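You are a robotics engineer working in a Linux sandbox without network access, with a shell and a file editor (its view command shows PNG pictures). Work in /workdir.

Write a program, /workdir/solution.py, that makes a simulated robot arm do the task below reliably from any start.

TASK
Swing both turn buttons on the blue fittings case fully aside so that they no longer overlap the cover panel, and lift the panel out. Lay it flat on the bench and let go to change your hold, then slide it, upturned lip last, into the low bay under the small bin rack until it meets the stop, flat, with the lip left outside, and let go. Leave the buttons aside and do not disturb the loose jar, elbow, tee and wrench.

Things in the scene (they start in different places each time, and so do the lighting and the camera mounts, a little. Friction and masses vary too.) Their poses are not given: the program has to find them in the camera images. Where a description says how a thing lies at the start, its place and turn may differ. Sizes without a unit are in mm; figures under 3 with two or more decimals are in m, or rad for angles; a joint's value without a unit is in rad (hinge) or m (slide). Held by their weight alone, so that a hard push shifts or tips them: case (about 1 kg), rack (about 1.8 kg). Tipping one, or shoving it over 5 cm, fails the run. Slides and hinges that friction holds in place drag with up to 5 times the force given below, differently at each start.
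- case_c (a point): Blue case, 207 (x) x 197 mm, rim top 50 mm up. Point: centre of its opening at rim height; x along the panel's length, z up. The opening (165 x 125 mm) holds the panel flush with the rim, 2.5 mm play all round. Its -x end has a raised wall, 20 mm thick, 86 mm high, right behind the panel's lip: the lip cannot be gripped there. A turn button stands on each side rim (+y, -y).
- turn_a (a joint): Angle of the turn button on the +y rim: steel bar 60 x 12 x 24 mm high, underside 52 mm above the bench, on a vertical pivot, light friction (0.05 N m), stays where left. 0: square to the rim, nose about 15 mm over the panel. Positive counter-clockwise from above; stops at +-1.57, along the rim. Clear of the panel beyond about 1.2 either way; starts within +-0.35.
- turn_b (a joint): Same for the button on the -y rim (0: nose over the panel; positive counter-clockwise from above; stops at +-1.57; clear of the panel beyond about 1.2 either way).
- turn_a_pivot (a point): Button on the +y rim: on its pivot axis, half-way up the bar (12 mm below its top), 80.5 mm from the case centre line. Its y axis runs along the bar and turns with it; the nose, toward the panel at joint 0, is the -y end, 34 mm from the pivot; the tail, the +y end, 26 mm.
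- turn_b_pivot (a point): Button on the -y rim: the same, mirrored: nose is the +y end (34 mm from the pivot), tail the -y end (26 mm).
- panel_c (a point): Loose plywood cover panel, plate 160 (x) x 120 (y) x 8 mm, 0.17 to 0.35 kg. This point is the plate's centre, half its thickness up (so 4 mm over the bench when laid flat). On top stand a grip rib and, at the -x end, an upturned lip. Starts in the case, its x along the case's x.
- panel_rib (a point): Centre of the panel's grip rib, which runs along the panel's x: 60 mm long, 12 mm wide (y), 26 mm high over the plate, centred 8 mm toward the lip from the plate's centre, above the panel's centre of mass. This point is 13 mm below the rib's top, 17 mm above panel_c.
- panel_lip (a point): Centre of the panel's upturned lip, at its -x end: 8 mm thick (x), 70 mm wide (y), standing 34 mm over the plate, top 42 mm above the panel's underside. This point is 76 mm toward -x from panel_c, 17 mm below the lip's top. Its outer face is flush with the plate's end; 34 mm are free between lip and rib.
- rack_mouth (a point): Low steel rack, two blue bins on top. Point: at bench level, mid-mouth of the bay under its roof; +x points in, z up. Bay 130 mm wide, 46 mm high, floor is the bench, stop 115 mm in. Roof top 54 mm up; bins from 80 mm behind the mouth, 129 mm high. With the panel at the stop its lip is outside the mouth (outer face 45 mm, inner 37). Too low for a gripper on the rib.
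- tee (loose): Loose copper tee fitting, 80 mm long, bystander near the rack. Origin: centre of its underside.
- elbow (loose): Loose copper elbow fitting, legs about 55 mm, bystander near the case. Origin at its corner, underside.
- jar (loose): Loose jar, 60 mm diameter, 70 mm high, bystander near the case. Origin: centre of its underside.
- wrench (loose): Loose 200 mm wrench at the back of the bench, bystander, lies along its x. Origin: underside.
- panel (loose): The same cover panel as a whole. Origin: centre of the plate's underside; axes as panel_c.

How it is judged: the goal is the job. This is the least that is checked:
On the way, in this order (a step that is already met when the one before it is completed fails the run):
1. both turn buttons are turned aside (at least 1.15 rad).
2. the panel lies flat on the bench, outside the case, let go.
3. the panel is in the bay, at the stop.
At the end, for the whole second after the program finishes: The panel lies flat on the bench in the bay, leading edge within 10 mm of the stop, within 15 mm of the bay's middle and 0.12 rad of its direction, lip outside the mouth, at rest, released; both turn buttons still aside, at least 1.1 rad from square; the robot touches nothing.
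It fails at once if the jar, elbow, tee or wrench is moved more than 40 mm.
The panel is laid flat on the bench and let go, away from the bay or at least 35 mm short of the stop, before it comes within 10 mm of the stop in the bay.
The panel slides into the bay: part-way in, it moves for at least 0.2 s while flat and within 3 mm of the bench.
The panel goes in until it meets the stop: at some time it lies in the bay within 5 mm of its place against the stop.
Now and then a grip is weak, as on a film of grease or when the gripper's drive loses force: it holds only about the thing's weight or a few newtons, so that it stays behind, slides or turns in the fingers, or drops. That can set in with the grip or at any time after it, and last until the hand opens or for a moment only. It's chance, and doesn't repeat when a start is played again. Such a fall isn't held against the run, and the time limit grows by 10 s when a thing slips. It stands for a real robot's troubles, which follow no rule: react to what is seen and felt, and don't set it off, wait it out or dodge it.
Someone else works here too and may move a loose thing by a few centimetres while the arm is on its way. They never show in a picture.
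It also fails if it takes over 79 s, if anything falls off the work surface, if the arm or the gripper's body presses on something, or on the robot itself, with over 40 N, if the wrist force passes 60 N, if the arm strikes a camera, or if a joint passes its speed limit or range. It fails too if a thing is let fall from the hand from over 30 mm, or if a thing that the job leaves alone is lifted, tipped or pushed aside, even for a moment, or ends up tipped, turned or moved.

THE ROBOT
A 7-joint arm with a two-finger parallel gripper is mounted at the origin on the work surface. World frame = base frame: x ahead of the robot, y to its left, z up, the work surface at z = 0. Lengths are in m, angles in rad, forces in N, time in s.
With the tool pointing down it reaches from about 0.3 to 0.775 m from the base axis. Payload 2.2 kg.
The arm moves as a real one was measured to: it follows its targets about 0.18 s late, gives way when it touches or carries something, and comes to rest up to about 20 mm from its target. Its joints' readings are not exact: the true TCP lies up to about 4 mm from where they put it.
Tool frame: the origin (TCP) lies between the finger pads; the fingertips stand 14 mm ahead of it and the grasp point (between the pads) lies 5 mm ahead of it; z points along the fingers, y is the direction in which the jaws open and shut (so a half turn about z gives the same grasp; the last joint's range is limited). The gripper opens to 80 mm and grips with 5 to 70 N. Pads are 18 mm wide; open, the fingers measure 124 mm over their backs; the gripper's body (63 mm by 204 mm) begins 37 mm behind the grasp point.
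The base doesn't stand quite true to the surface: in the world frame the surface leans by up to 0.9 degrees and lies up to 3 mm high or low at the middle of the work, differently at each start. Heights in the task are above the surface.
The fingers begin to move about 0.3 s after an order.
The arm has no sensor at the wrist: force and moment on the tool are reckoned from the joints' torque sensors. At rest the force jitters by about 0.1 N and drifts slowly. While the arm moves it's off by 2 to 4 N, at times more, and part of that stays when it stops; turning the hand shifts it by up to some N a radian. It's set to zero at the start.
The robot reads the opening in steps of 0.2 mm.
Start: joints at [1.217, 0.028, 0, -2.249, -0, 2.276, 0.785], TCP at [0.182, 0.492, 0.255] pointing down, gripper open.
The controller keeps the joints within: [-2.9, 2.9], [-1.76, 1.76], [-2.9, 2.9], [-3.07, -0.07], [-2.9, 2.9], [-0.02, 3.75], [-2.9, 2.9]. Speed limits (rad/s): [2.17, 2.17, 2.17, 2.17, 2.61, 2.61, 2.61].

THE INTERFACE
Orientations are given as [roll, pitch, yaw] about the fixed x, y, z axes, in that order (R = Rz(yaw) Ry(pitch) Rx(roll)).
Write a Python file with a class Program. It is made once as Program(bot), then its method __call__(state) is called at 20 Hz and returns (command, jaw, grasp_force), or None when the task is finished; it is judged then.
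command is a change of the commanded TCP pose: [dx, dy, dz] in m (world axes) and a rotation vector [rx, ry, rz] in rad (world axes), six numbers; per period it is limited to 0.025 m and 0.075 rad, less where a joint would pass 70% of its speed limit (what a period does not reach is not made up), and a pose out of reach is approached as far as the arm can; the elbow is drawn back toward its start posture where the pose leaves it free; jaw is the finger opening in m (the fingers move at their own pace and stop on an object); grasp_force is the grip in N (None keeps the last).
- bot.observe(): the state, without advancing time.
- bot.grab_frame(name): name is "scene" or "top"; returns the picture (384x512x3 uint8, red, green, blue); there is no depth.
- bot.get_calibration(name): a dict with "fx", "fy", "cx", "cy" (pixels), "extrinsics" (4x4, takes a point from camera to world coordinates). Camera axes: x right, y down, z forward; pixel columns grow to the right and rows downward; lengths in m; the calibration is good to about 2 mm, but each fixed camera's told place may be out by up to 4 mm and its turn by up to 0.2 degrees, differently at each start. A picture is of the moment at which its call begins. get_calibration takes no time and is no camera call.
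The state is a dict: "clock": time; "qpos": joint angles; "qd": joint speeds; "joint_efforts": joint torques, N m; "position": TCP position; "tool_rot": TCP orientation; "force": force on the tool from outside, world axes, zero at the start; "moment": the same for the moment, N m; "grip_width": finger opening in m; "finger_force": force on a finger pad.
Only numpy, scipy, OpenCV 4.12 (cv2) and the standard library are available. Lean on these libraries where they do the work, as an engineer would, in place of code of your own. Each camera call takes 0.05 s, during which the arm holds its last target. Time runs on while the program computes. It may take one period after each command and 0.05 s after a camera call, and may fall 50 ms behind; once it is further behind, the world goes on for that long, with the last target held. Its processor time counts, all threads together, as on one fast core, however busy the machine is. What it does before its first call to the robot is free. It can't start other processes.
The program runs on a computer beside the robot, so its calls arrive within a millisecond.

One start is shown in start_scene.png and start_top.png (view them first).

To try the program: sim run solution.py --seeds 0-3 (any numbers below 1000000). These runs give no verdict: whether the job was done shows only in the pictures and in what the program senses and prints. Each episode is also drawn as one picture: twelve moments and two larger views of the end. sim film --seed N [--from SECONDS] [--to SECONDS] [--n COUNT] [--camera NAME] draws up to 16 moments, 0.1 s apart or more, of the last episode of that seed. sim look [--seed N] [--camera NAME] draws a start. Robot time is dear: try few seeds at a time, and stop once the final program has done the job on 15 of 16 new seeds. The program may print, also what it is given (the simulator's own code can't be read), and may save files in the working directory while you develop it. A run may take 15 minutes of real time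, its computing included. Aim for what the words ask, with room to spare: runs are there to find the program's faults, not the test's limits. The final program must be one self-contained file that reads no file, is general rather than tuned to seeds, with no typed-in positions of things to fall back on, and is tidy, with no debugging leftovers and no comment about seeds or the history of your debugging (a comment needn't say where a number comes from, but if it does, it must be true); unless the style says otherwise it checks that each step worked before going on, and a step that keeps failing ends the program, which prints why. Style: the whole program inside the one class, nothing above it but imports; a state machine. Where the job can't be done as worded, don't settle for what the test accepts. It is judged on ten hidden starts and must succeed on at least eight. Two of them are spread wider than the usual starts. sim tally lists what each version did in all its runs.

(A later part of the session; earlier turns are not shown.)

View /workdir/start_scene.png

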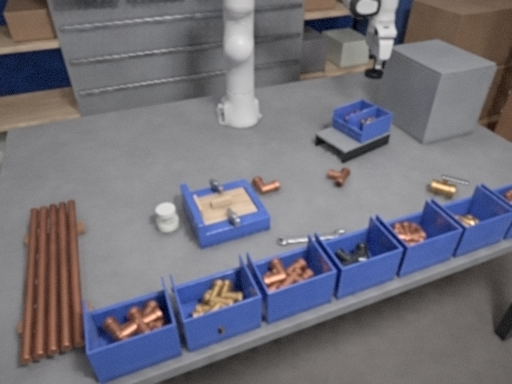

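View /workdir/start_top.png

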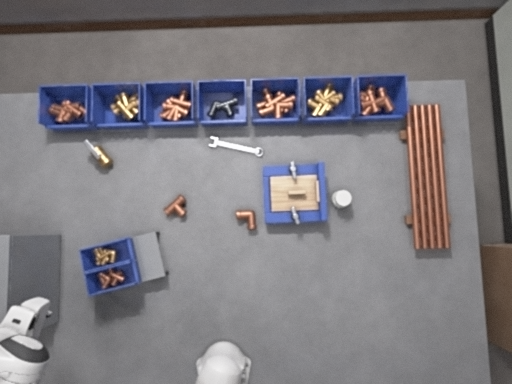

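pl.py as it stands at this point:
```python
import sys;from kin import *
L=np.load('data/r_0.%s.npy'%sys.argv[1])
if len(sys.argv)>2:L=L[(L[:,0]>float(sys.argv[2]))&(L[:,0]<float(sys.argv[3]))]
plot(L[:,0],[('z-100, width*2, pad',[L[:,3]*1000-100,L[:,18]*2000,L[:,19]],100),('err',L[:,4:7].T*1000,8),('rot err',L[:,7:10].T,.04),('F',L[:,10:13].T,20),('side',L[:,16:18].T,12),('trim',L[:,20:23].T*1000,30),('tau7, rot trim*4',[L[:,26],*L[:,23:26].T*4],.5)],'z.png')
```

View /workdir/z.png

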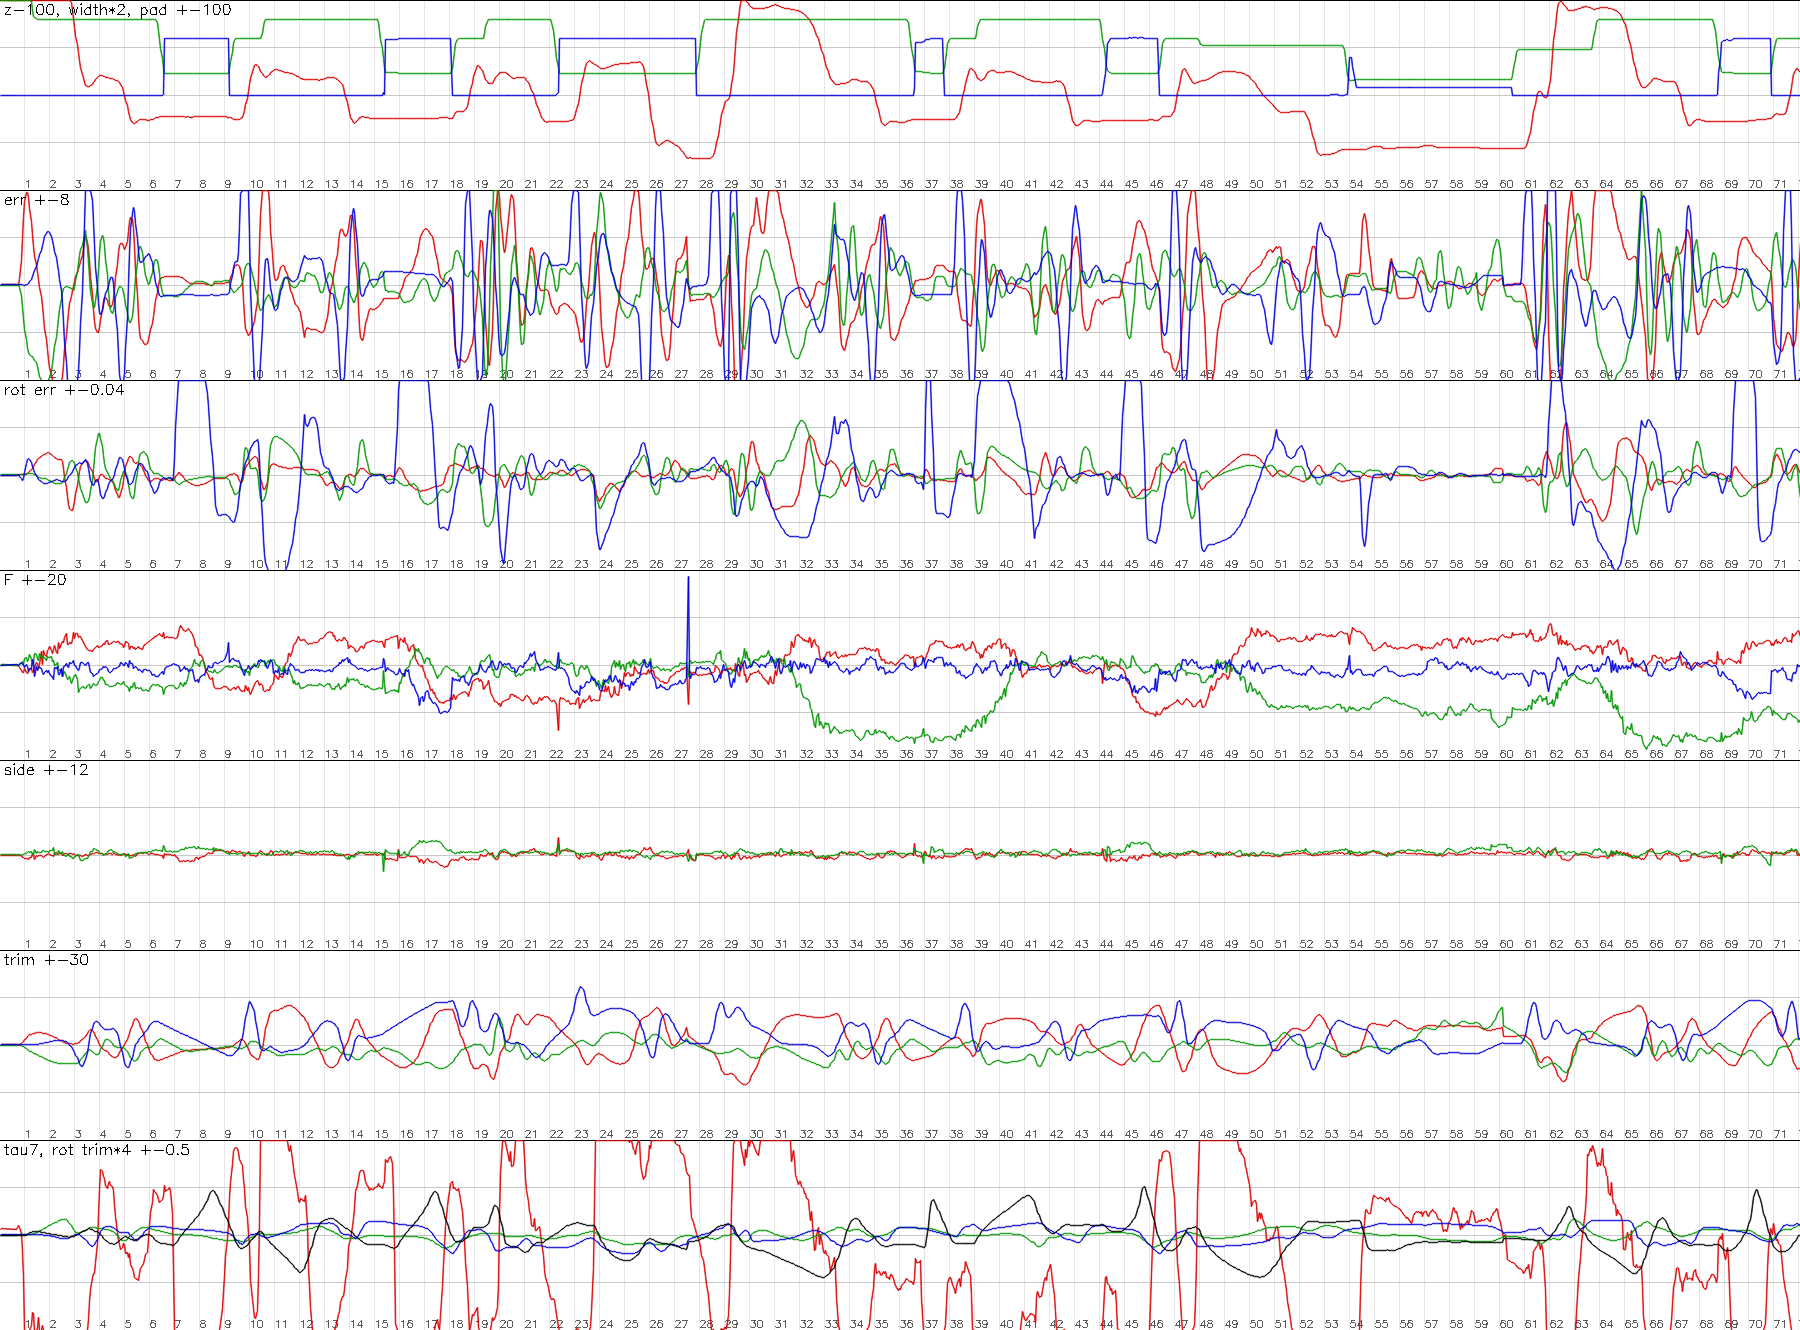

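View /workdir/pics/film_18_0.png

```bash
cd /workdir; python3 pl.py 43841 2 30; python3 - <<'E'
import numpy as np
np.set_printoptions(precision=1,suppress=True,linewidth=200)
L=np.load('data/r_0.43841.npy')
for a,b,k in((6,9.2,3),(15,18.2,3),(26.5,28,1),(53.5,60.5,2)):
  for l in L[(L[:,0]>a)&(L[:,0]<b)][::k]:print('%.2f'%l[0],l[1:4]*1000,'e',l[4:7]*1000,l[7:10]*1000,'F',l[10:13],'M',l[13:16]*10,'s',l[16:18],'%.1f %.1f t7 %.2f'%(l[18]*1000,l[19],l[26]))
  print()
E
```

View /workdir/z.png

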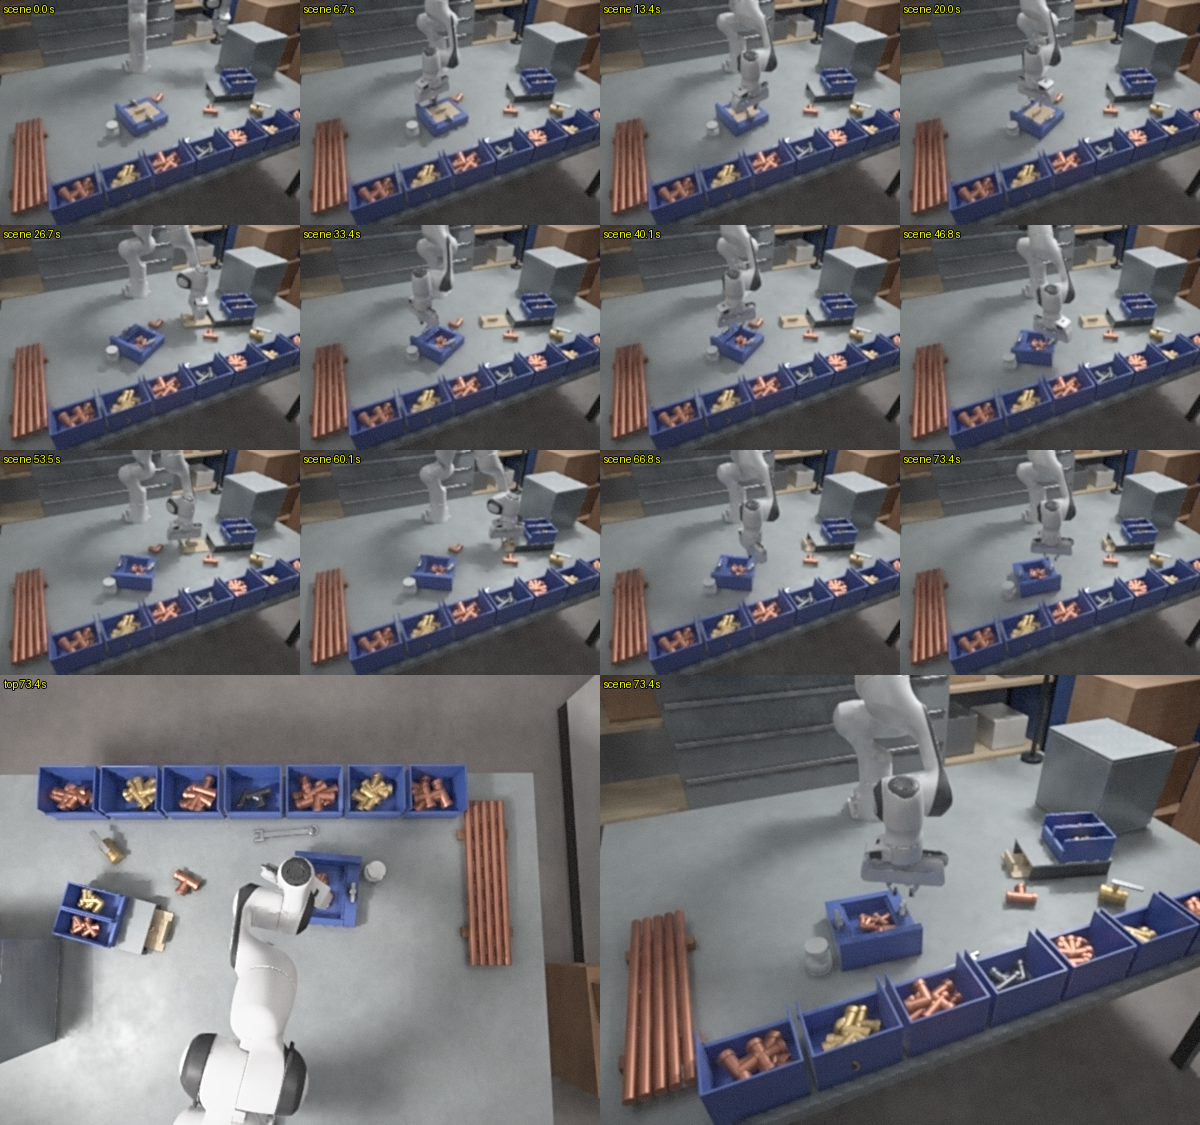

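```text
6.04 [ 454.6 -194.4   73.7] e [-3.8  0.5  2.3] [-2.8  2.5 -3.9] F [ 5.1 -4.8 -1.3] M [-8.7 -8.2 -2.6] s [0.2 0.3] 40.0 0.0 t7 0.12
6.19 [ 452.8 -195.9   75.3] e [-2.   2.   0.8] [-1.7  0.7 -7.7] F [ 6.  -4.1 -2. ] M [-7.8 -9.9 -3. ] s [0.1 0.5] 40.0 0.0 t7 0.23
6.34 [ 450.9 -195.5   76.7] e [-0.1  1.6 -0.6] [-1.5  0.5 -4.7] F [ 6.5 -4.  -2.4] M [ -7.8 -10.8  -3.2] s [0.  0.6] 33.8 0.0 t7 0.19
6.49 [ 450.2 -193.3   77. ] e [ 0.6 -0.6 -0.9] [-2.2 -0.7 -1.4] F [ 6.  -4.7 -1.4] M [ -8.7 -10.1  -3. ] s [-0.   0.5] 19.3 0.0 t7 0.19
6.64 [ 450.1 -193.    76.9] e [ 0.7 -0.9 -0.9] [-1.8 -1.4 -1.4] F [ 5.8 -4.7 -0.5] M [-8.6 -9.7 -2.7] s [0.  0.4] 11.6 59.3 t7 0.23
6.79 [ 450.1 -193.    76.9] e [ 0.7 -0.9 -0.9] [-2.3 -1.4 -1.1] F [ 5.9 -4.3 -0.2] M [-8.1 -9.8 -2.6] s [0.  0.5] 11.6 59.3 t7 0.25
6.94 [ 450.1 -193.    76.9] e [ 0.7 -0.9 -0.9] [-2.1 -1.7 -0.7] F [ 5.7 -4.3  0.3] M [-7.8 -9.7 -4. ] s [-0.   0.4] 11.6 59.2 t7 -0.18
7.09 [ 450.2 -192.9   76.9] e [ 0.7 -1.  -0.9] [ 0.4 -3.4 33. ] F [ 5.8 -4.9 -0. ] M [ -9.  -10.2  -4.5] s [-0.3  0.5] 11.6 59.3 t7 -1.17
7.24 [ 450.2 -193.1   76.9] e [ 0.7 -0.8 -0.8] [ 0.4 -3.5 53.5] F [ 8.4 -3.8 -1.3] M [ -7.5 -15.5  -4.8] s [-0.8  0.7] 11.6 59.3 t7 -1.14
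7.39 [ 450.3 -193.4   76.8] e [ 0.5 -0.5 -0.8] [-1.7 -2.6 60.5] F [ 7.3 -3.7 -0.4] M [ -7.5 -13.6  -4.1] s [-0.8  0.7] 11.6 59.3 t7 -1.03
7.54 [ 450.6 -193.7   76.9] e [ 0.2 -0.2 -0.8] [-3.  -2.1 64. ] F [ 7.7 -2.  -1.3] M [ -5. -14.  -4.] s [-0.7  0.9] 11.6 59.3 t7 -1.01
7.69 [ 450.6 -194.    76.8] e [ 0.1  0.1 -0.8] [-3.9 -1.8 64.9] F [ 6.4 -0.3 -0.9] M [ -2.1 -12.   -3.7] s [-0.7  0.9] 11.6 59.3 t7 -0.97
7.84 [ 450.5 -194.2   76.9] e [ 0.1  0.3 -0.9] [-4.3 -1.3 62.7] F [ 3.9  0.4 -3.4] M [-0.8 -7.  -3. ] s [-0.3  0.8] 11.6 59.3 t7 -0.88
7.99 [ 450.5 -194.2   76.9] e [ 0.1  0.3 -0.9] [-4.3 -1.1 57.3] F [ 1.9 -0.4 -2.9] M [-2.  -3.7 -2. ] s [-0.3  0.8] 11.6 59.3 t7 -0.75
8.14 [ 450.5 -194.2   76.9] e [ 0.1  0.3 -0.9] [-3.9 -0.9 48.1] F [ 0.7  0.8 -2. ] M [-0.1 -1.4 -2.3] s [-0.2  0.8] 11.6 59.3 t7 -0.75
8.29 [ 450.6 -194.    76.9] e [ 0.   0.1 -0.9] [-3.2 -0.8 34.4] F [-1.8 -0.9 -0.7] M [-2.9  3.4 -1.2] s [0.2 0.8] 11.6 59.3 t7 -0.61
8.44 [ 450.6 -193.9   76.9] e [-0.  -0.  -0.8] [-2.2 -0.8 15.4] F [-3.1 -1.4 -0.5] M [-3.6  5.4 -1.1] s [0.1 0.7] 11.6 59.3 t7 -0.57
8.59 [ 450.5 -194.2   76.9] e [ 0.1  0.3 -0.8] [-1.4 -1.1 -4.5] F [-4.7 -0.9  0.4] M [-2.3  8.8 -1.9] s [0.6 0.4] 11.6 59.3 t7 -0.66
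8.74 [ 450.5 -194.2   76.9] e [ 0.1  0.3 -0.8] [ -1.3  -1.1 -16.9] F [-4.9 -1.5  0.4] M [-3.8  9.2 -2.5] s [0.6 0.7] 11.6 59.3 t7 -0.70
8.89 [ 450.5 -194.2   76.9] e [ 0.1  0.3 -0.8] [ -1.3  -1.1 -16.8] F [-4.7 -0.9  0.8] M [-2.4  8.9 -2.6] s [0.6 0.5] 11.6 59.3 t7 -0.39
9.04 [ 450.4 -194.3   76.9] e [ 0.2  0.4 -0.8] [ -1.1  -1.3 -16.8] F [-4.5 -0.4  1.5] M [-1.1  8.2 -2.3] s [0.4 0.3] 11.6 59.3 t7 -0.12
9.19 [ 450.3 -194.1   76.6] e [ 0.3  0.2 -0.5] [  0.3  -2.5 -18. ] F [-5.3 -0.5  0.6] M [-1.   9.2  0.2] s [0.2 0. ] 13.8 0.0 t7 0.20

15.04 [ 609.1 -158.    75.6] e [-2.  -0.   0.5] [ 0.1  0.3 -0.3] F [ 5.  -5.1 -0.9] M [-8.9 -8.3 -2.5] s [0.1 0.3] 40.0 0.0 t7 0.25
15.19 [ 608.9 -158.9   75.5] e [-1.7  0.8  0.5] [0.1 0.1 0.1] F [ 4.8 -4.8 -0.5] M [-8.5 -8.1 -2.4] s [0.  0.3] 33.8 0.0 t7 0.26
15.34 [ 608.3 -159.1   75.1] e [-1.2  1.1  0.9] [-0.4 -0.9  0.3] F [ 4.2 -1.1  1.4] M [ 1.6 -7.1 -2.4] s [-0.1 -2.1] 19.3 2.6 t7 0.26
15.49 [ 608.3 -157.6   74.9] e [-1.2 -0.4  1.1] [-0.3 -1.8 -3.2] F [ 5.4 -5.7 -0.6] M [-10.1  -9.7  -0.9] s [-0.4  0.3] 11.8 58.5 t7 0.38
15.64 [ 608.3 -157.6   74.9] e [-1.2 -0.6  1.1] [-0.4 -1.8 -3.4] F [ 5.8 -5.4 -1.2] M [ -9.5 -10.6  -1.1] s [-0.5  0.2] 11.8 58.5 t7 0.41
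15.79 [ 608.3 -157.6   74.9] e [-1.2 -0.6  1.1] [-0.5 -1.8 -1.1] F [ 6.1 -5.2 -1.8] M [ -9.1 -11.1  -1.5] s [-0.6  0.2] 11.8 58.5 t7 -0.06
15.94 [ 608.3 -157.5   75. ] e [-1.1 -0.7  1.1] [ 2.8 -2.8 35.1] F [ 3.5 -5.7 -1.5] M [-10.6  -4.6  -2.4] s [0.7 0.6] 11.6 59.2 t7 -1.18
16.09 [ 607.4 -156.9   74.9] e [-0.2 -1.3  1.1] [ 1.8 -4.  57.8] F [ 5.2 -2.3 -2. ] M [-4.  -9.3 -4.7] s [-0.3  0.1] 11.6 59.2 t7 -1.17
16.24 [ 606.5 -156.7   75. ] e [ 0.6 -1.5  1.1] [-1.3 -4.5 64.9] F [ 4.8 -1.2 -1. ] M [-2.  -8.6 -4.6] s [-0.3  0. ] 11.6 59.2 t7 -1.10
16.39 [ 606.2 -156.8   75. ] e [ 0.9 -1.4  1.1] [-3.8 -4.  67.6] F [ 2.8 -0.2 -2.5] M [-1.1 -5.  -3.3] s [-0.1  0.5] 11.6 59.2 t7 -0.98
16.54 [ 605.6 -157.2   75. ] e [ 1.5 -1.   1. ] [-5.2 -3.7 67.8] F [ 4.2  2.  -4.1] M [ 1.8 -7.3 -4.4] s [-0.2  1. ] 11.6 59.2 t7 -1.07
16.69 [ 604.5 -157.9   75.1] e [ 2.7 -0.3  1. ] [-6.2 -5.4 65.5] F [ 0.4  2.8 -6.2] M [ 2.2 -1.3 -3.2] s [-0.4  1.5] 11.6 59.2 t7 -0.93
16.84 [ 603.  -158.5   75.1] e [4.1 0.3 0.9] [-6.7 -9.7 60.4] F [-0.3  2.7 -7.1] M [ 1.7 -0.4 -3.2] s [-0.6  1.7] 11.6 59.2 t7 -0.91
16.99 [ 602.4 -158.6   75.1] e [4.7 0.6 0.9] [ -6.5 -11.9  51.8] F [-1.6  0.3 -7.1] M [-2.4  1.1 -2.1] s [-0.9  1.8] 11.6 59.2 t7 -0.78
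17.14 [ 602.5 -157.8   75.1] e [ 4.6 -0.1  0.9] [ -6.  -12.3  39.1] F [-4.   1.3 -5.9] M [-0.9  5.8 -2.2] s [-0.5  1.8] 11.6 59.2 t7 -0.75
17.29 [ 602.9 -156.6   75.2] e [ 4.1 -1.2  0.9] [ -5.4 -11.7  21.3] F [-5.2 -0.2 -7.8] M [-3.2  7.1 -1.5] s [-1.   1.8] 11.6 59.2 t7 -0.63
17.44 [ 604.3 -156.3   75.3] e [ 2.7 -1.2  0.7] [-4.9 -9.9 -1.2] F [-6.5 -1.8 -8.1] M [-6.   9.7 -0.3] s [-0.8  1.8] 11.6 59.2 t7 -0.47
17.59 [ 605.9 -156.9   75.8] e [ 1.  -0.4  0.2] [ -4.5  -7.1 -22. ] F [-7.9 -2.2 -9.9] M [-6.5 11.3 -0.3] s [-1.2  1.7] 11.6 59.2 t7 -0.50
17.74 [ 606.4 -157.5   76.2] e [ 0.4  0.4 -0.1] [ -3.4  -6.2 -22.1] F [-8.  -0.8 -9.8] M [-3.2 10.9 -0.9] s [-1.5  1.1] 11.6 59.2 t7 -0.16
17.89 [ 606.5 -158.1   75.9] e [0.2 1.1 0.2] [  1.7  -7.2 -23.2] F [ -7.4  -0.2 -10. ] M [-1.4  9.9 -0.8] s [-1.5  0.6] 11.6 59.2 t7 0.15
18.04 [ 606.8 -158.2   75.4] e [-0.2  1.2  0.6] [  3.8  -6.2 -18.7] F [-6.8 -1.  -9.2] M [-2.8 10.1  0.6] s [-0.7  0.6] 11.6 59.2 t7 0.27
18.19 [ 611.  -159.5   79.4] e [-4.4  2.5 -3.4] [ 4.7  7.1 -9.2] F [-6.7 -1.3 -3.3] M [-2.5 10.1  0.7] s [-0.7  0.2] 22.5 0.0 t7 0.25

26.54 [460.6 185.2  49.8] e [-5.  -2.2  4.2] [ 0.1  2.6 -1.5] F [-3.4 -0.7 -4.7] M [-1.8  5.3  1.2] s [-0.2  0.4] 11.6 59.6 t7 0.61
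26.59 [461.3 185.2  50.8] e [-5.6 -2.2  2.2] [-0.1  4.8 -1.4] F [-3.8 -1.1 -4.7] M [-2.5  5.7  1.4] s [-0.4  0.4] 11.6 59.6 t7 0.62
26.64 [461.8 185.1  51.6] e [-6.1 -2.1  0.4] [-0.2  6.5 -1.3] F [-3.8 -1.2 -5.2] M [-2.8  5.6  1.5] s [-0.5  0.5] 11.6 59.6 t7 0.61
26.69 [462.  185.   51.9] e [-6.4 -2.  -0.9] [ 0.   7.3 -1.1] F [-3.8 -0.9 -5.1] M [-2.4  5.7  1.4] s [-0.5  0.5] 11.6 59.6 t7 0.59
26.74 [461.9 184.8  51.8] e [-6.3 -1.8 -1.8] [ 0.5  7.1 -1. ] F [-3.5 -1.  -5.2] M [-2.5  5.2  1.4] s [-0.4  0.4] 11.6 59.6 t7 0.59
26.79 [461.4 184.5  51.5] e [-5.8 -1.5 -2.5] [ 1.3  6.3 -1. ] F [-2.8 -1.  -4.9] M [-2.3  4.2  1.3] s [-0.3  0.4] 11.6 59.6 t7 0.57
26.84 [460.5 184.1  50.9] e [-4.8 -1.  -2.9] [ 2.4  4.5 -1.1] F [-2.4 -1.3 -4.4] M [-2.8  3.5  1.2] s [-0.3  0.3] 11.6 59.6 t7 0.56
26.89 [459.  183.5  50.1] e [-3.4 -0.5 -3.1] [ 3.7  2.  -1.4] F [-2.5 -1.  -4.3] M [-2.4  3.7  1.1] s [-0.3  0.4] 11.6 59.6 t7 0.55
26.94 [457.4 182.9  49.1] e [-1.8  0.1 -3.1] [ 5.1 -0.8 -1.7] F [-2.  -0.5 -4.2] M [-1.2  2.9  0.7] s [-0.2  0.2] 11.6 59.6 t7 0.51
26.99 [455.9 182.5  48.2] e [-0.2  0.6 -3.2] [ 6.  -2.7 -2.1] F [-2.  -0.3 -4.1] M [-0.8  2.9  0.6] s [-0.2  0.2] 11.6 59.6 t7 0.50
27.04 [454.6 182.1  47.4] e [ 1.   0.9 -3.4] [ 6.2 -3.2 -2.4] F [-1.5 -0.2 -3.9] M [-0.5  2.2  0.4] s [-0.2  0.1] 11.6 59.6 t7 0.48
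27.09 [453.8 181.9  46.5] e [ 1.9  1.1 -3.5] [ 5.8 -2.5 -2.7] F [-1.3 -0.3 -4.1] M [-0.7  1.8  0.4] s [-0.2  0.2] 11.6 59.6 t7 0.48
27.14 [453.4 181.9  45.5] e [ 2.2  1.1 -3.5] [ 5.  -1.1 -2.8] F [-1.5 -0.3 -3.8] M [-0.6  2.1  0.4] s [-0.2  0.1] 11.6 59.6 t7 0.47
27.19 [453.4 182.   44.4] e [ 2.3  1.  -3.4] [ 4.   0.5 -2.9] F [-1.4  0.2 -3.3] M [0.  2.3 0.4] s [-0.   0.1] 11.6 59.6 t7 0.47
27.24 [453.4 182.   43. ] e [ 2.3  1.  -3. ] [ 3.   1.9 -2.8] F [-1.2  0.5 -3.2] M [0.5 1.9 0.1] s [-0.   0.1] 11.6 59.6 t7 0.44
27.29 [453.2 181.9  41.3] e [ 2.4  1.1 -2.3] [ 2.3  2.6 -2.6] F [-0.7  0.3 -3.9] M [0.2 1.1 0.2] s [-0.1  0.2] 11.6 59.6 t7 0.43
27.34 [452.9 181.7  39.5] e [ 2.7  1.3 -1.6] [ 1.9  2.7 -2.3] F [-0.9  0.4 -4. ] M [ 0.4  1.3 -0. ] s [-0.2  0.2] 11.6 59.6 t7 0.42
27.39 [452.5 181.5  37.7] e [ 3.1  1.6 -0.7] [ 1.7  2.1 -2. ] F [-0.6  0.4 -3.8] M [0.3 0.9 0.2] s [-0.1  0.2] 11.6 59.6 t7 0.40
27.44 [452.  181.2  36. ] e [3.6 1.8 0. ] [ 1.7  1.2 -1.3] F [-0.5  0.3 -3. ] M [ 0.5  0.9 -0. ] s [0. 0.] 11.6 59.6 t7 0.36
27.49 [451.6 181.   34.4] e [4.1 2.  0.6] [ 1.6  0.2 -0.4] F [-0.8  0.6 -2.9] M [ 0.9  1.6 -0.2] s [0.1 0. ] 11.6 59.6 t7 0.34
27.54 [451.7 181.   33.4] e [0. 0. 0.] [0. 0. 0.] F [-8.3 -2.4 18.6] M [-2.7 15.   0.1] s [ 0.6 -0.8] 11.6 59.6 t7 0.31
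27.59 [452.5 181.4  33.7] e [-0.8 -0.4 -0.3] [-1.1  2.1  0.8] F [-1.9  0.6 -1.5] M [1.7 2.7 0.3] s [-0.3 -0.4] 11.6 59.6 t7 0.31
27.64 [453.1 181.8  33.8] e [-1.4 -0.7 -0.4] [-1.6  2.9  1.4] F [-1.3  0.9 -2.7] M [1.4 2.1 0.2] s [-0.  0.] 11.6 59.6 t7 0.17
27.69 [453.  181.9  33.6] e [-1.3 -0.8 -0.2] [-1.5  2.6  1.3] F [-1.7  0.4 -2.1] M [1.2 1.9 0. ] s [-0.6 -0.4] 11.6 59.6 t7 0.09
27.74 [452.9 181.9  33.5] e [-1.3 -0.8 -0.1] [-1.5  2.5  1.3] F [-1.7  0.5 -2. ] M [1.8 1.5 0.1] s [-0.7 -0.6] 11.6 59.6 t7 0.07
27.79 [453.  181.9  33.5] e [-1.3 -0.8 -0.1] [-1.5  2.5  1.5] F [-1.6  0.6 -2. ] M [2.2 1.6 0.1] s [-0.7 -0.6] 11.6 59.6 t7 0.05
27.84 [452.9 181.9  33.5] e [-1.3 -0.8 -0.1] [-1.5  2.5  1.7] F [-1.7  0.7 -1.9] M [2.3 1.7 0.2] s [-0.7 -0.7] 11.6 59.6 t7 0.03
27.89 [452.9 181.9  33.5] e [-1.3 -0.8 -0.1] [-1.4  2.4  1.8] F [-2.   0.6 -0.6] M [0.8 3.4 0.2] s [0.  0.1] 13.8 0.0 t7 0.01
27.94 [452.9 181.9  33.5] e [-1.3 -0.8 -0.1] [-1.2  2.5  2. ] F [-2.2  0.5 -0.8] M [0.7 3.7 0.2] s [-0.   0.1] 17.9 0.0 t7 -0.02
27.99 [452.9 181.8  33.5] e [-1.3 -0.8 -0.1] [-1.   2.5  2.2] F [-2.2  0.5 -0.6] M [0.6 3.8 0.3] s [0.1 0.2] 22.5 0.0 t7 -0.04

53.54 [434.1 123.7  40.6] e [-4.  -0.9  1. ] [-2.2  4.6  0.9] F [ 6.6 -8.4 -1.9] M [-14.8 -10.8  -4.8] s [0.2 0.4] 26.1 0.0 t7 -0.91
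53.64 [432.8 123.8  41.8] e [-2.7 -1.  -0.2] [-2.8  4.9  0.1] F [ 7.1 -8.3 -2.4] M [-15.  -11.5  -5. ] s [0.2 0.6] 26.1 0.0 t7 -0.91
53.74 [431.1 123.6  42.5] e [-1.  -0.9 -0.9] [-2.9  4.  -0.3] F [ 6.9 -9.  -2.6] M [-16.3 -11.1  -5.1] s [0.3 0.7] 26.1 0.0 t7 -0.91
53.84 [429.7 123.1  42.5] e [ 0.4 -0.3 -0.9] [-2.5  2.5  0. ] F [ 6.5 -9.8 -1.3] M [-18.  -10.7  -5. ] s [0.2 0.9] 19.7 0.4 t7 -0.91
53.94 [429.2 122.2  42.4] e [ 0.9  0.6 -0.8] [-2.3  1.6  1.6] F [ 6.6 -9.8 -0.9] M [-17.5 -10.8  -5.1] s [0.2 0.7] 10.2 0.4 t7 -0.92
54.04 [429.1 121.9  42.4] e [ 1.   0.8 -0.8] [-2.1  1.4  1.1] F [ 6.4 -8.9 -1.5] M [-15.6 -10.6  -4.8] s [0.1 0.4] 7.7 39.8 t7 -0.86
54.14 [429.1 122.   42.4] e [ 1.   0.8 -0.8] [-1.9  1.5  0.4] F [ 8.  -8.9 -2. ] M [-15.4 -13.1  -5.6] s [0.2 0.3] 7.7 30.0 t7 -0.85
54.34 [429.1 122.   42.4] e [ 1.   0.7 -0.8] [-1.6  1.6 -0.7] F [ 6.9 -9.5 -1. ] M [-16.4 -11.8  -5.4] s [-0.1  0.2] 7.9 7.5 t7 -0.74
54.44 [429.1 122.   42.4] e [ 1.8  0.8 -0.7] [-1.3  1.3 -5.4] F [ 7.  -9.1 -0.9] M [-15.8 -11.7  -5.3] s [0.  0.3] 7.9 7.5 t7 -0.30
54.54 [429.2 122.   42.4] e [ 5.4  1.  -0.2] [ -0.1   0.5 -25.9] F [ 6.7 -9.  -2.1] M [-15.4 -11.   -5.1] s [0.1 0.2] 7.9 7.5 t7 -0.05
54.64 [429.7 122.1  42.7] e [ 5.7  0.9 -0.3] [ -0.    1.  -28.4] F [ 5.7 -9.2 -1.9] M [-15.9  -9.4  -4.3] s [0.1 0.2] 7.9 7.5 t7 0.13
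54.74 [431.2 122.5  43.4] e [ 4.2  0.5 -1. ] [ -0.4   1.9 -18.3] F [ 4.9 -9.1 -2. ] M [-15.8  -7.9  -4. ] s [0.2 0.4] 7.9 7.5 t7 0.12
54.84 [433.4 123.1  44.5] e [ 2.  -0.1 -2.1] [-0.8  2.1 -7.6] F [ 4.4 -9.1 -1.9] M [-16.   -7.   -3.9] s [0.3 0.4] 7.9 7.5 t7 0.11
54.94 [435.1 123.5  45.4] e [ 0.3 -0.4 -3. ] [-1.   2.  -1.4] F [ 3.3 -8.3 -1.9] M [-14.8  -4.9  -3.1] s [0.4 0.5] 7.9 7.5 t7 0.18
55.04 [435.7 123.4  45.7] e [-0.3 -0.3 -3.3] [-1.1  1.9  0.2] F [ 3.1 -7.9 -1.6] M [-13.9  -4.4  -3. ] s [0.5 0.4] 7.9 7.5 t7 0.20
55.14 [435.7 123.4  45.6] e [-0.3 -0.3 -3.2] [-1.1  1.9  0.3] F [ 3.5 -7.9 -1.2] M [-14.1  -5.5  -3.1] s [0.3 0.5] 7.9 7.5 t7 0.19
55.24 [435.8 123.3  45.3] e [-0.4 -0.3 -2.9] [-0.9  1.5  0.3] F [ 3.8 -7.6 -1. ] M [-13.3  -6.   -3.1] s [0.2 0.4] 7.9 7.5 t7 0.20
55.44 [435.9 123.3  43.7] e [-0.5 -0.3 -1.3] [-0.1 -0.8  0.4] F [ 4.7 -6.8 -0.4] M [-11.4  -7.9  -3.4] s [ 0. -0.] 7.9 7.5 t7 0.18
55.54 [436.3 123.2  43.3] e [-0.2 -0.4 -0.4] [ 0.2 -1.2  0.3] F [ 3.8 -7.  -0.5] M [-11.4  -6.1  -3.2] s [ 0.2 -0.2] 7.9 7.5 t7 0.19
55.64 [437.2 122.6  43.3] e [ 2.  -0.7  1.6] [ 0.6 -1.4 -2.2] F [ 4.1 -7.2 -1.3] M [-12.2  -6.7  -3.4] s [0.1 0.1] 7.9 7.5 t7 0.17
55.74 [438.3 121.6  43.5] e [1.6 0.1 1.8] [ 0.4 -0.6 -0.5] F [ 3.7 -7.6 -1.3] M [-12.9  -6.   -3.3] s [0.2 0.1] 7.9 7.5 t7 0.16
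55.84 [439.8 120.8  44.1] e [0.1 0.8 1.3] [-0.1  1.2  2. ] F [ 3.6 -7.6 -1.9] M [-13.1  -5.4  -3.2] s [0.4 0.2] 7.9 7.5 t7 0.15
55.94 [440.9 120.5  44.5] e [-0.9  1.1  0.8] [-0.2  1.1  3.3] F [ 3.3 -8.  -2.3] M [-14.2  -4.8  -3. ] s [0.5 0.5] 7.9 7.5 t7 0.15
56.04 [441.1 120.5  44.7] e [-1.1  1.1  0.7] [-0.   0.1  3.5] F [ 3.6 -8.2 -2.4] M [-14.6  -5.7  -3.2] s [0.3 0.5] 7.9 7.5 t7 0.13
56.14 [441.1 120.5  44.7] e [-1.1  1.1  0.7] [-0.   0.   3.5] F [ 3.6 -8.2 -2.3] M [-14.6  -5.6  -3.3] s [0.3 0.5] 7.9 7.5 t7 0.12
56.24 [441.1 120.5  44.7] e [-1.1  1.1  0.7] [-0.   0.   3.5] F [ 3.5 -8.3 -2.2] M [-14.8  -5.4  -3.3] s [0.3 0.5] 7.9 7.5 t7 0.10
56.34 [441.1 120.6  44.7] e [-1.1  1.1  0.7] [-0.1  0.   3.4] F [ 3.5 -8.6 -2. ] M [-15.6  -5.5  -3.4] s [0.2 0.6] 7.9 7.5 t7 0.09
56.54 [441.  120.8  44.7] e [-1.1  0.9  0.7] [-0.2 -0.   3. ] F [ 4.1 -9.  -1.8] M [-16.   -6.6  -3.8] s [0.2 0.5] 7.9 7.5 t7 0.08
56.64 [441.  121.3  44.7] e [-0.5  1.5  0.6] [-0.6 -0.   2.2] F [ 4.2 -9.2 -2.1] M [-16.3  -6.7  -3.9] s [0.2 0.5] 7.9 7.5 t7 0.12
56.74 [440.9 122.8  44.9] e [0.5 2.3 0.4] [-1.5 -0.4  1.2] F [ 4.2 -9.5 -2.1] M [-17.   -6.8  -4.1] s [0.2 0.6] 7.9 7.5 t7 0.12
56.84 [441.2 125.1  45.3] e [ 1.1  2.2 -0.2] [-2.2 -1.   0.5] F [  3.9 -10.2  -2. ] M [-18.2  -6.2  -4.1] s [0.2 0.6] 7.9 7.5 t7 0.12
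56.94 [442.1 127.9  46.2] e [ 1.1  1.8 -1.1] [-2.4 -1.2  0.2] F [  3.8 -10.8  -1.7] M [-19.   -6.2  -4.2] s [0.2 0.5] 7.9 7.5 t7 0.10
57.04 [443.5 131.   47. ] e [ 0.8  0.9 -2. ] [-2.  -0.4  0.1] F [ 3.6 -9.9 -1. ] M [-17.3  -6.   -3.9] s [0.1 0.4] 7.9 7.5 t7 0.12
57.14 [444.8 134.4  47.1] e [ 0.4 -0.2 -2.2] [-1.7  0.7 -0.2] F [  3.7 -10.6   0.8] M [-18.5  -6.2  -4.1] s [0.  0.4] 7.9 7.5 t7 0.10
57.24 [446.2 137.1  47. ] e [-0.1 -0.6 -2.2] [-1.6  1.8 -0.4] F [  3.5 -10.3   1.1] M [-17.9  -5.8  -3.9] s [0.1 0.4] 7.9 7.5 t7 0.13
57.34 [447.3 139.1  46.5] e [-0.3 -0.3 -1.7] [-1.2  1.7 -0.3] F [  3.4 -10.3   1.1] M [-17.7  -5.7  -3.9] s [0.1 0.3] 7.9 7.5 t7 0.13
57.44 [448.3 140.7  45.6] e [-0.3  0.4 -0.9] [-0.6  0.8  0. ] F [  4.2 -10.5   1.6] M [-17.8  -7.2  -4.2] s [-0.1  0.1] 7.9 7.5 t7 0.12
57.54 [449.3 143.2  44.7] e [-0.1  1.9 -0. ] [ 0.1 -0.1  0.8] F [  4.6 -10.8   1.4] M [-18.   -7.9  -4.4] s [-0.  -0.1] 7.9 7.5 t7 0.09
57.64 [450.7 147.9  44.4] e [-0.   2.9  0.3] [ 0.4 -0.3  1.2] F [  4.2 -11.5   0.6] M [-19.8  -6.8  -4.3] s [0.1 0.2] 7.9 7.5 t7 0.08
57.74 [452.2 154.6  44.4] e [-0.   2.   0.3] [ 0.1 -0.2  0.9] F [  4.9 -11.4   0.6] M [-19.3  -8.5  -4.9] s [-0.2  0.1] 7.9 7.5 t7 0.04
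57.84 [453.5 162.4  44.5] e [ 0.1 -0.1  0.2] [-0.5 -0.3  0.1] F [  5.4 -10.3  -0.5] M [-18.2  -9.   -4.8] s [0.  0.6] 7.9 7.5 t7 0.03
57.94 [454.8 169.7  44.5] e [ 0.3 -1.6  0.1] [-0.9 -0.4 -0.8] F [ 5.7 -9.8 -0.9] M [-17.7  -9.2  -4.9] s [0.2 0.8] 7.9 7.5 t7 0.03
58.04 [456.2 175.7  44.6] e [ 0.3 -1.8  0.1] [-0.8 -0.5 -1.2] F [ 5.3 -8.8 -0.7] M [-15.8  -8.6  -4.3] s [0.2 0.7] 7.9 7.5 t7 0.08
58.14 [457.8 180.4  44.6] e [ 0.2 -0.8  0. ] [-0.4 -0.6 -0.9] F [ 3.9 -9.6 -0. ] M [-17.2  -6.3  -3.8] s [0.2 0.6] 7.9 7.5 t7 0.12
58.24 [459.5 184.7  44.7] e [-0.   0.6 -0. ] [-0.1 -0.6 -0.3] F [  3.8 -10.7   0.1] M [-18.6  -6.2  -4. ] s [0.1 0.4] 7.9 7.5 t7 0.12
58.34 [461.2 189.6  44.7] e [-0.2  1.5 -0. ] [ 0.  -0.5  0.4] F [  4.1 -10.3   0.7] M [-17.7  -6.9  -4.2] s [0.  0.2] 7.9 7.5 t7 0.10
58.44 [462.7 195.5  44.7] e [-0.3  1.4 -0.1] [-0.1 -0.2  0.7] F [  5.6 -10.6  -0.2] M [-18.6  -9.2  -4.9] s [0.1 0.5] 7.9 7.5 t7 0.03
58.54 [464.1 202.1  44.8] e [-0.3  0.5 -0.1] [-0.4 -0.   0.5] F [ 5.7 -9.5  0.5] M [-16.6  -9.6  -4.6] s [0.  0.4] 7.9 7.5 t7 0.04
58.64 [465.4 208.7  44.9] e [-0.1 -0.4 -0.2] [-0.6 -0.   0. ] F [ 5.2 -9.8  0. ] M [-17.5  -8.4  -4.6] s [0.2 0.6] 7.9 7.5 t7 0.06
58.74 [466.7 214.9  44.9] e [ 0.1 -0.8 -0.2] [-0.6 -0.2 -0.4] F [ 5.1 -9.3 -0.7] M [-17.   -8.2  -4.4] s [0.2 0.9] 7.9 7.5 t7 0.07
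58.84 [468.2 220.4  44.8] e [ 0.1 -0.5 -0.1] [-0.4 -0.4 -0.5] F [ 5.3 -8.1 -1.3] M [-15.2  -8.3  -4.2] s [0.3 0.9] 7.9 7.5 t7 0.10
58.94 [469.7 225.5  44.6] e [0.1 0.1 0. ] [-0.2 -0.6 -0.4] F [ 4.4 -8.4 -0.8] M [-15.5  -6.9  -3.7] s [0.3 0.8] 7.9 7.5 t7 0.13
59.04 [471.2 230.7  44.5] e [-0.   0.6  0.1] [-0.1 -0.6 -0.1] F [ 5.1 -9.4 -0.3] M [-17.   -8.2  -4.3] s [0.2 0.7] 7.9 7.5 t7 0.07
59.14 [472.5 235.3  44.4] e [-0.4 -0.4  0.3] [-0.3 -0.3 -0.2] F [ 5.  -9.6 -0.9] M [-17.5  -8.   -4.3] s [0.3 0.9] 7.9 7.5 t7 0.07
59.24 [473.3 238.3  44.1] e [-0.8 -1.9  0.5] [-0.3 -0.2 -0.3] F [ 5.1 -9.5 -0.4] M [-17.4  -8.1  -4.4] s [0.2 0.8] 7.9 7.5 t7 0.07
59.34 [473.7 239.7  43.9] e [-0.9 -1.9  0.7] [-0.2 -0.3 -0.3] F [ 5.  -9.4 -1. ] M [-17.3  -8.   -4.3] s [0.2 0.9] 7.9 7.5 t7 0.07
59.44 [473.8 239.8  43.9] e [-0.6 -0.7  0.8] [ 0.  -0.6 -0.2] F [ 5.3 -9.3 -1.3] M [-16.8  -8.5  -4.4] s [0.2 0.7] 7.9 7.5 t7 0.08
59.54 [473.8 239.9  43.9] e [-0.3  0.6  0.8] [ 0.2 -0.7 -0. ] F [ 5.2 -9.5 -1.6] M [-17.1  -8.6  -4.3] s [0.1 0.6] 7.9 7.5 t7 0.09
59.64 [473.9 240.6  43.9] e [0.  1.4 0.8] [ 0.3 -0.8  0.4] F [ 5.5 -9.4 -1.8] M [-16.8  -9.   -4.5] s [0.2 0.5] 7.9 7.5 t7 0.07
59.74 [473.8 241.   43.8] e [0.4 2.4 0.8] [ 1.7 -2.3  0.3] F [  5.5 -11.3  -1.8] M [-20.8  -8.9  -4. ] s [0.2 1. ] 7.9 7.5 t7 0.11
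59.84 [474.1 241.2  43.8] e [0.5 3.5 0.8] [ 2.6 -3.3  0.2] F [  5.5 -12.   -2. ] M [-22.   -9.1  -3.8] s [0.1 1.1] 7.9 7.5 t7 0.12
59.94 [474.7 242.3  43.9] e [0.3 3.9 0.8] [ 2.7 -3.1 -0.1] F [  4.9 -12.8  -1.4] M [-23.5  -7.3  -3.7] s [0.6 1.2] 7.9 7.5 t7 0.14
60.04 [474.7 244.   43.9] e [0.5 2.8 0.8] [ 2.8 -3.2 -0.2] F [  5.9 -12.9  -2.5] M [-23.8  -9.5  -4.4] s [0.3 1.3] 7.9 7.5 t7 0.06
60.14 [474.6 246.1  43.9] e [0.6 0.8 0.8] [ 2.4 -2.3  0.5] F [  6.4 -12.7  -3. ] M [-23.6 -10.2  -5.1] s [0.3 1.4] 7.9 7.5 t7 0.01
60.24 [474.6 247.7  43.9] e [-0.  -0.7 -0. ] [-0.2  0.4  0.2] F [  5.7 -12.3  -2.7] M [-22.9  -9.1  -5. ] s [0.3 1.3] 7.9 7.5 t7 0.00
60.34 [474.6 248.   43.9] e [-0.1 -1.   0. ] [-0.3  0.5  0.2] F [  5.8 -10.9  -1.9] M [-19.7  -9.2  -4.9] s [0.3 0.9] 7.9 7.5 t7 -0.13
60.44 [474.6 248.   43.9] e [-0.1 -1.   0. ] [-0.3  0.5  0.2] F [  5.9 -11.   -2.1] M [-20.1  -9.4  -5. ] s [0.3 1. ] 7.9 7.5 t7 -0.14
```

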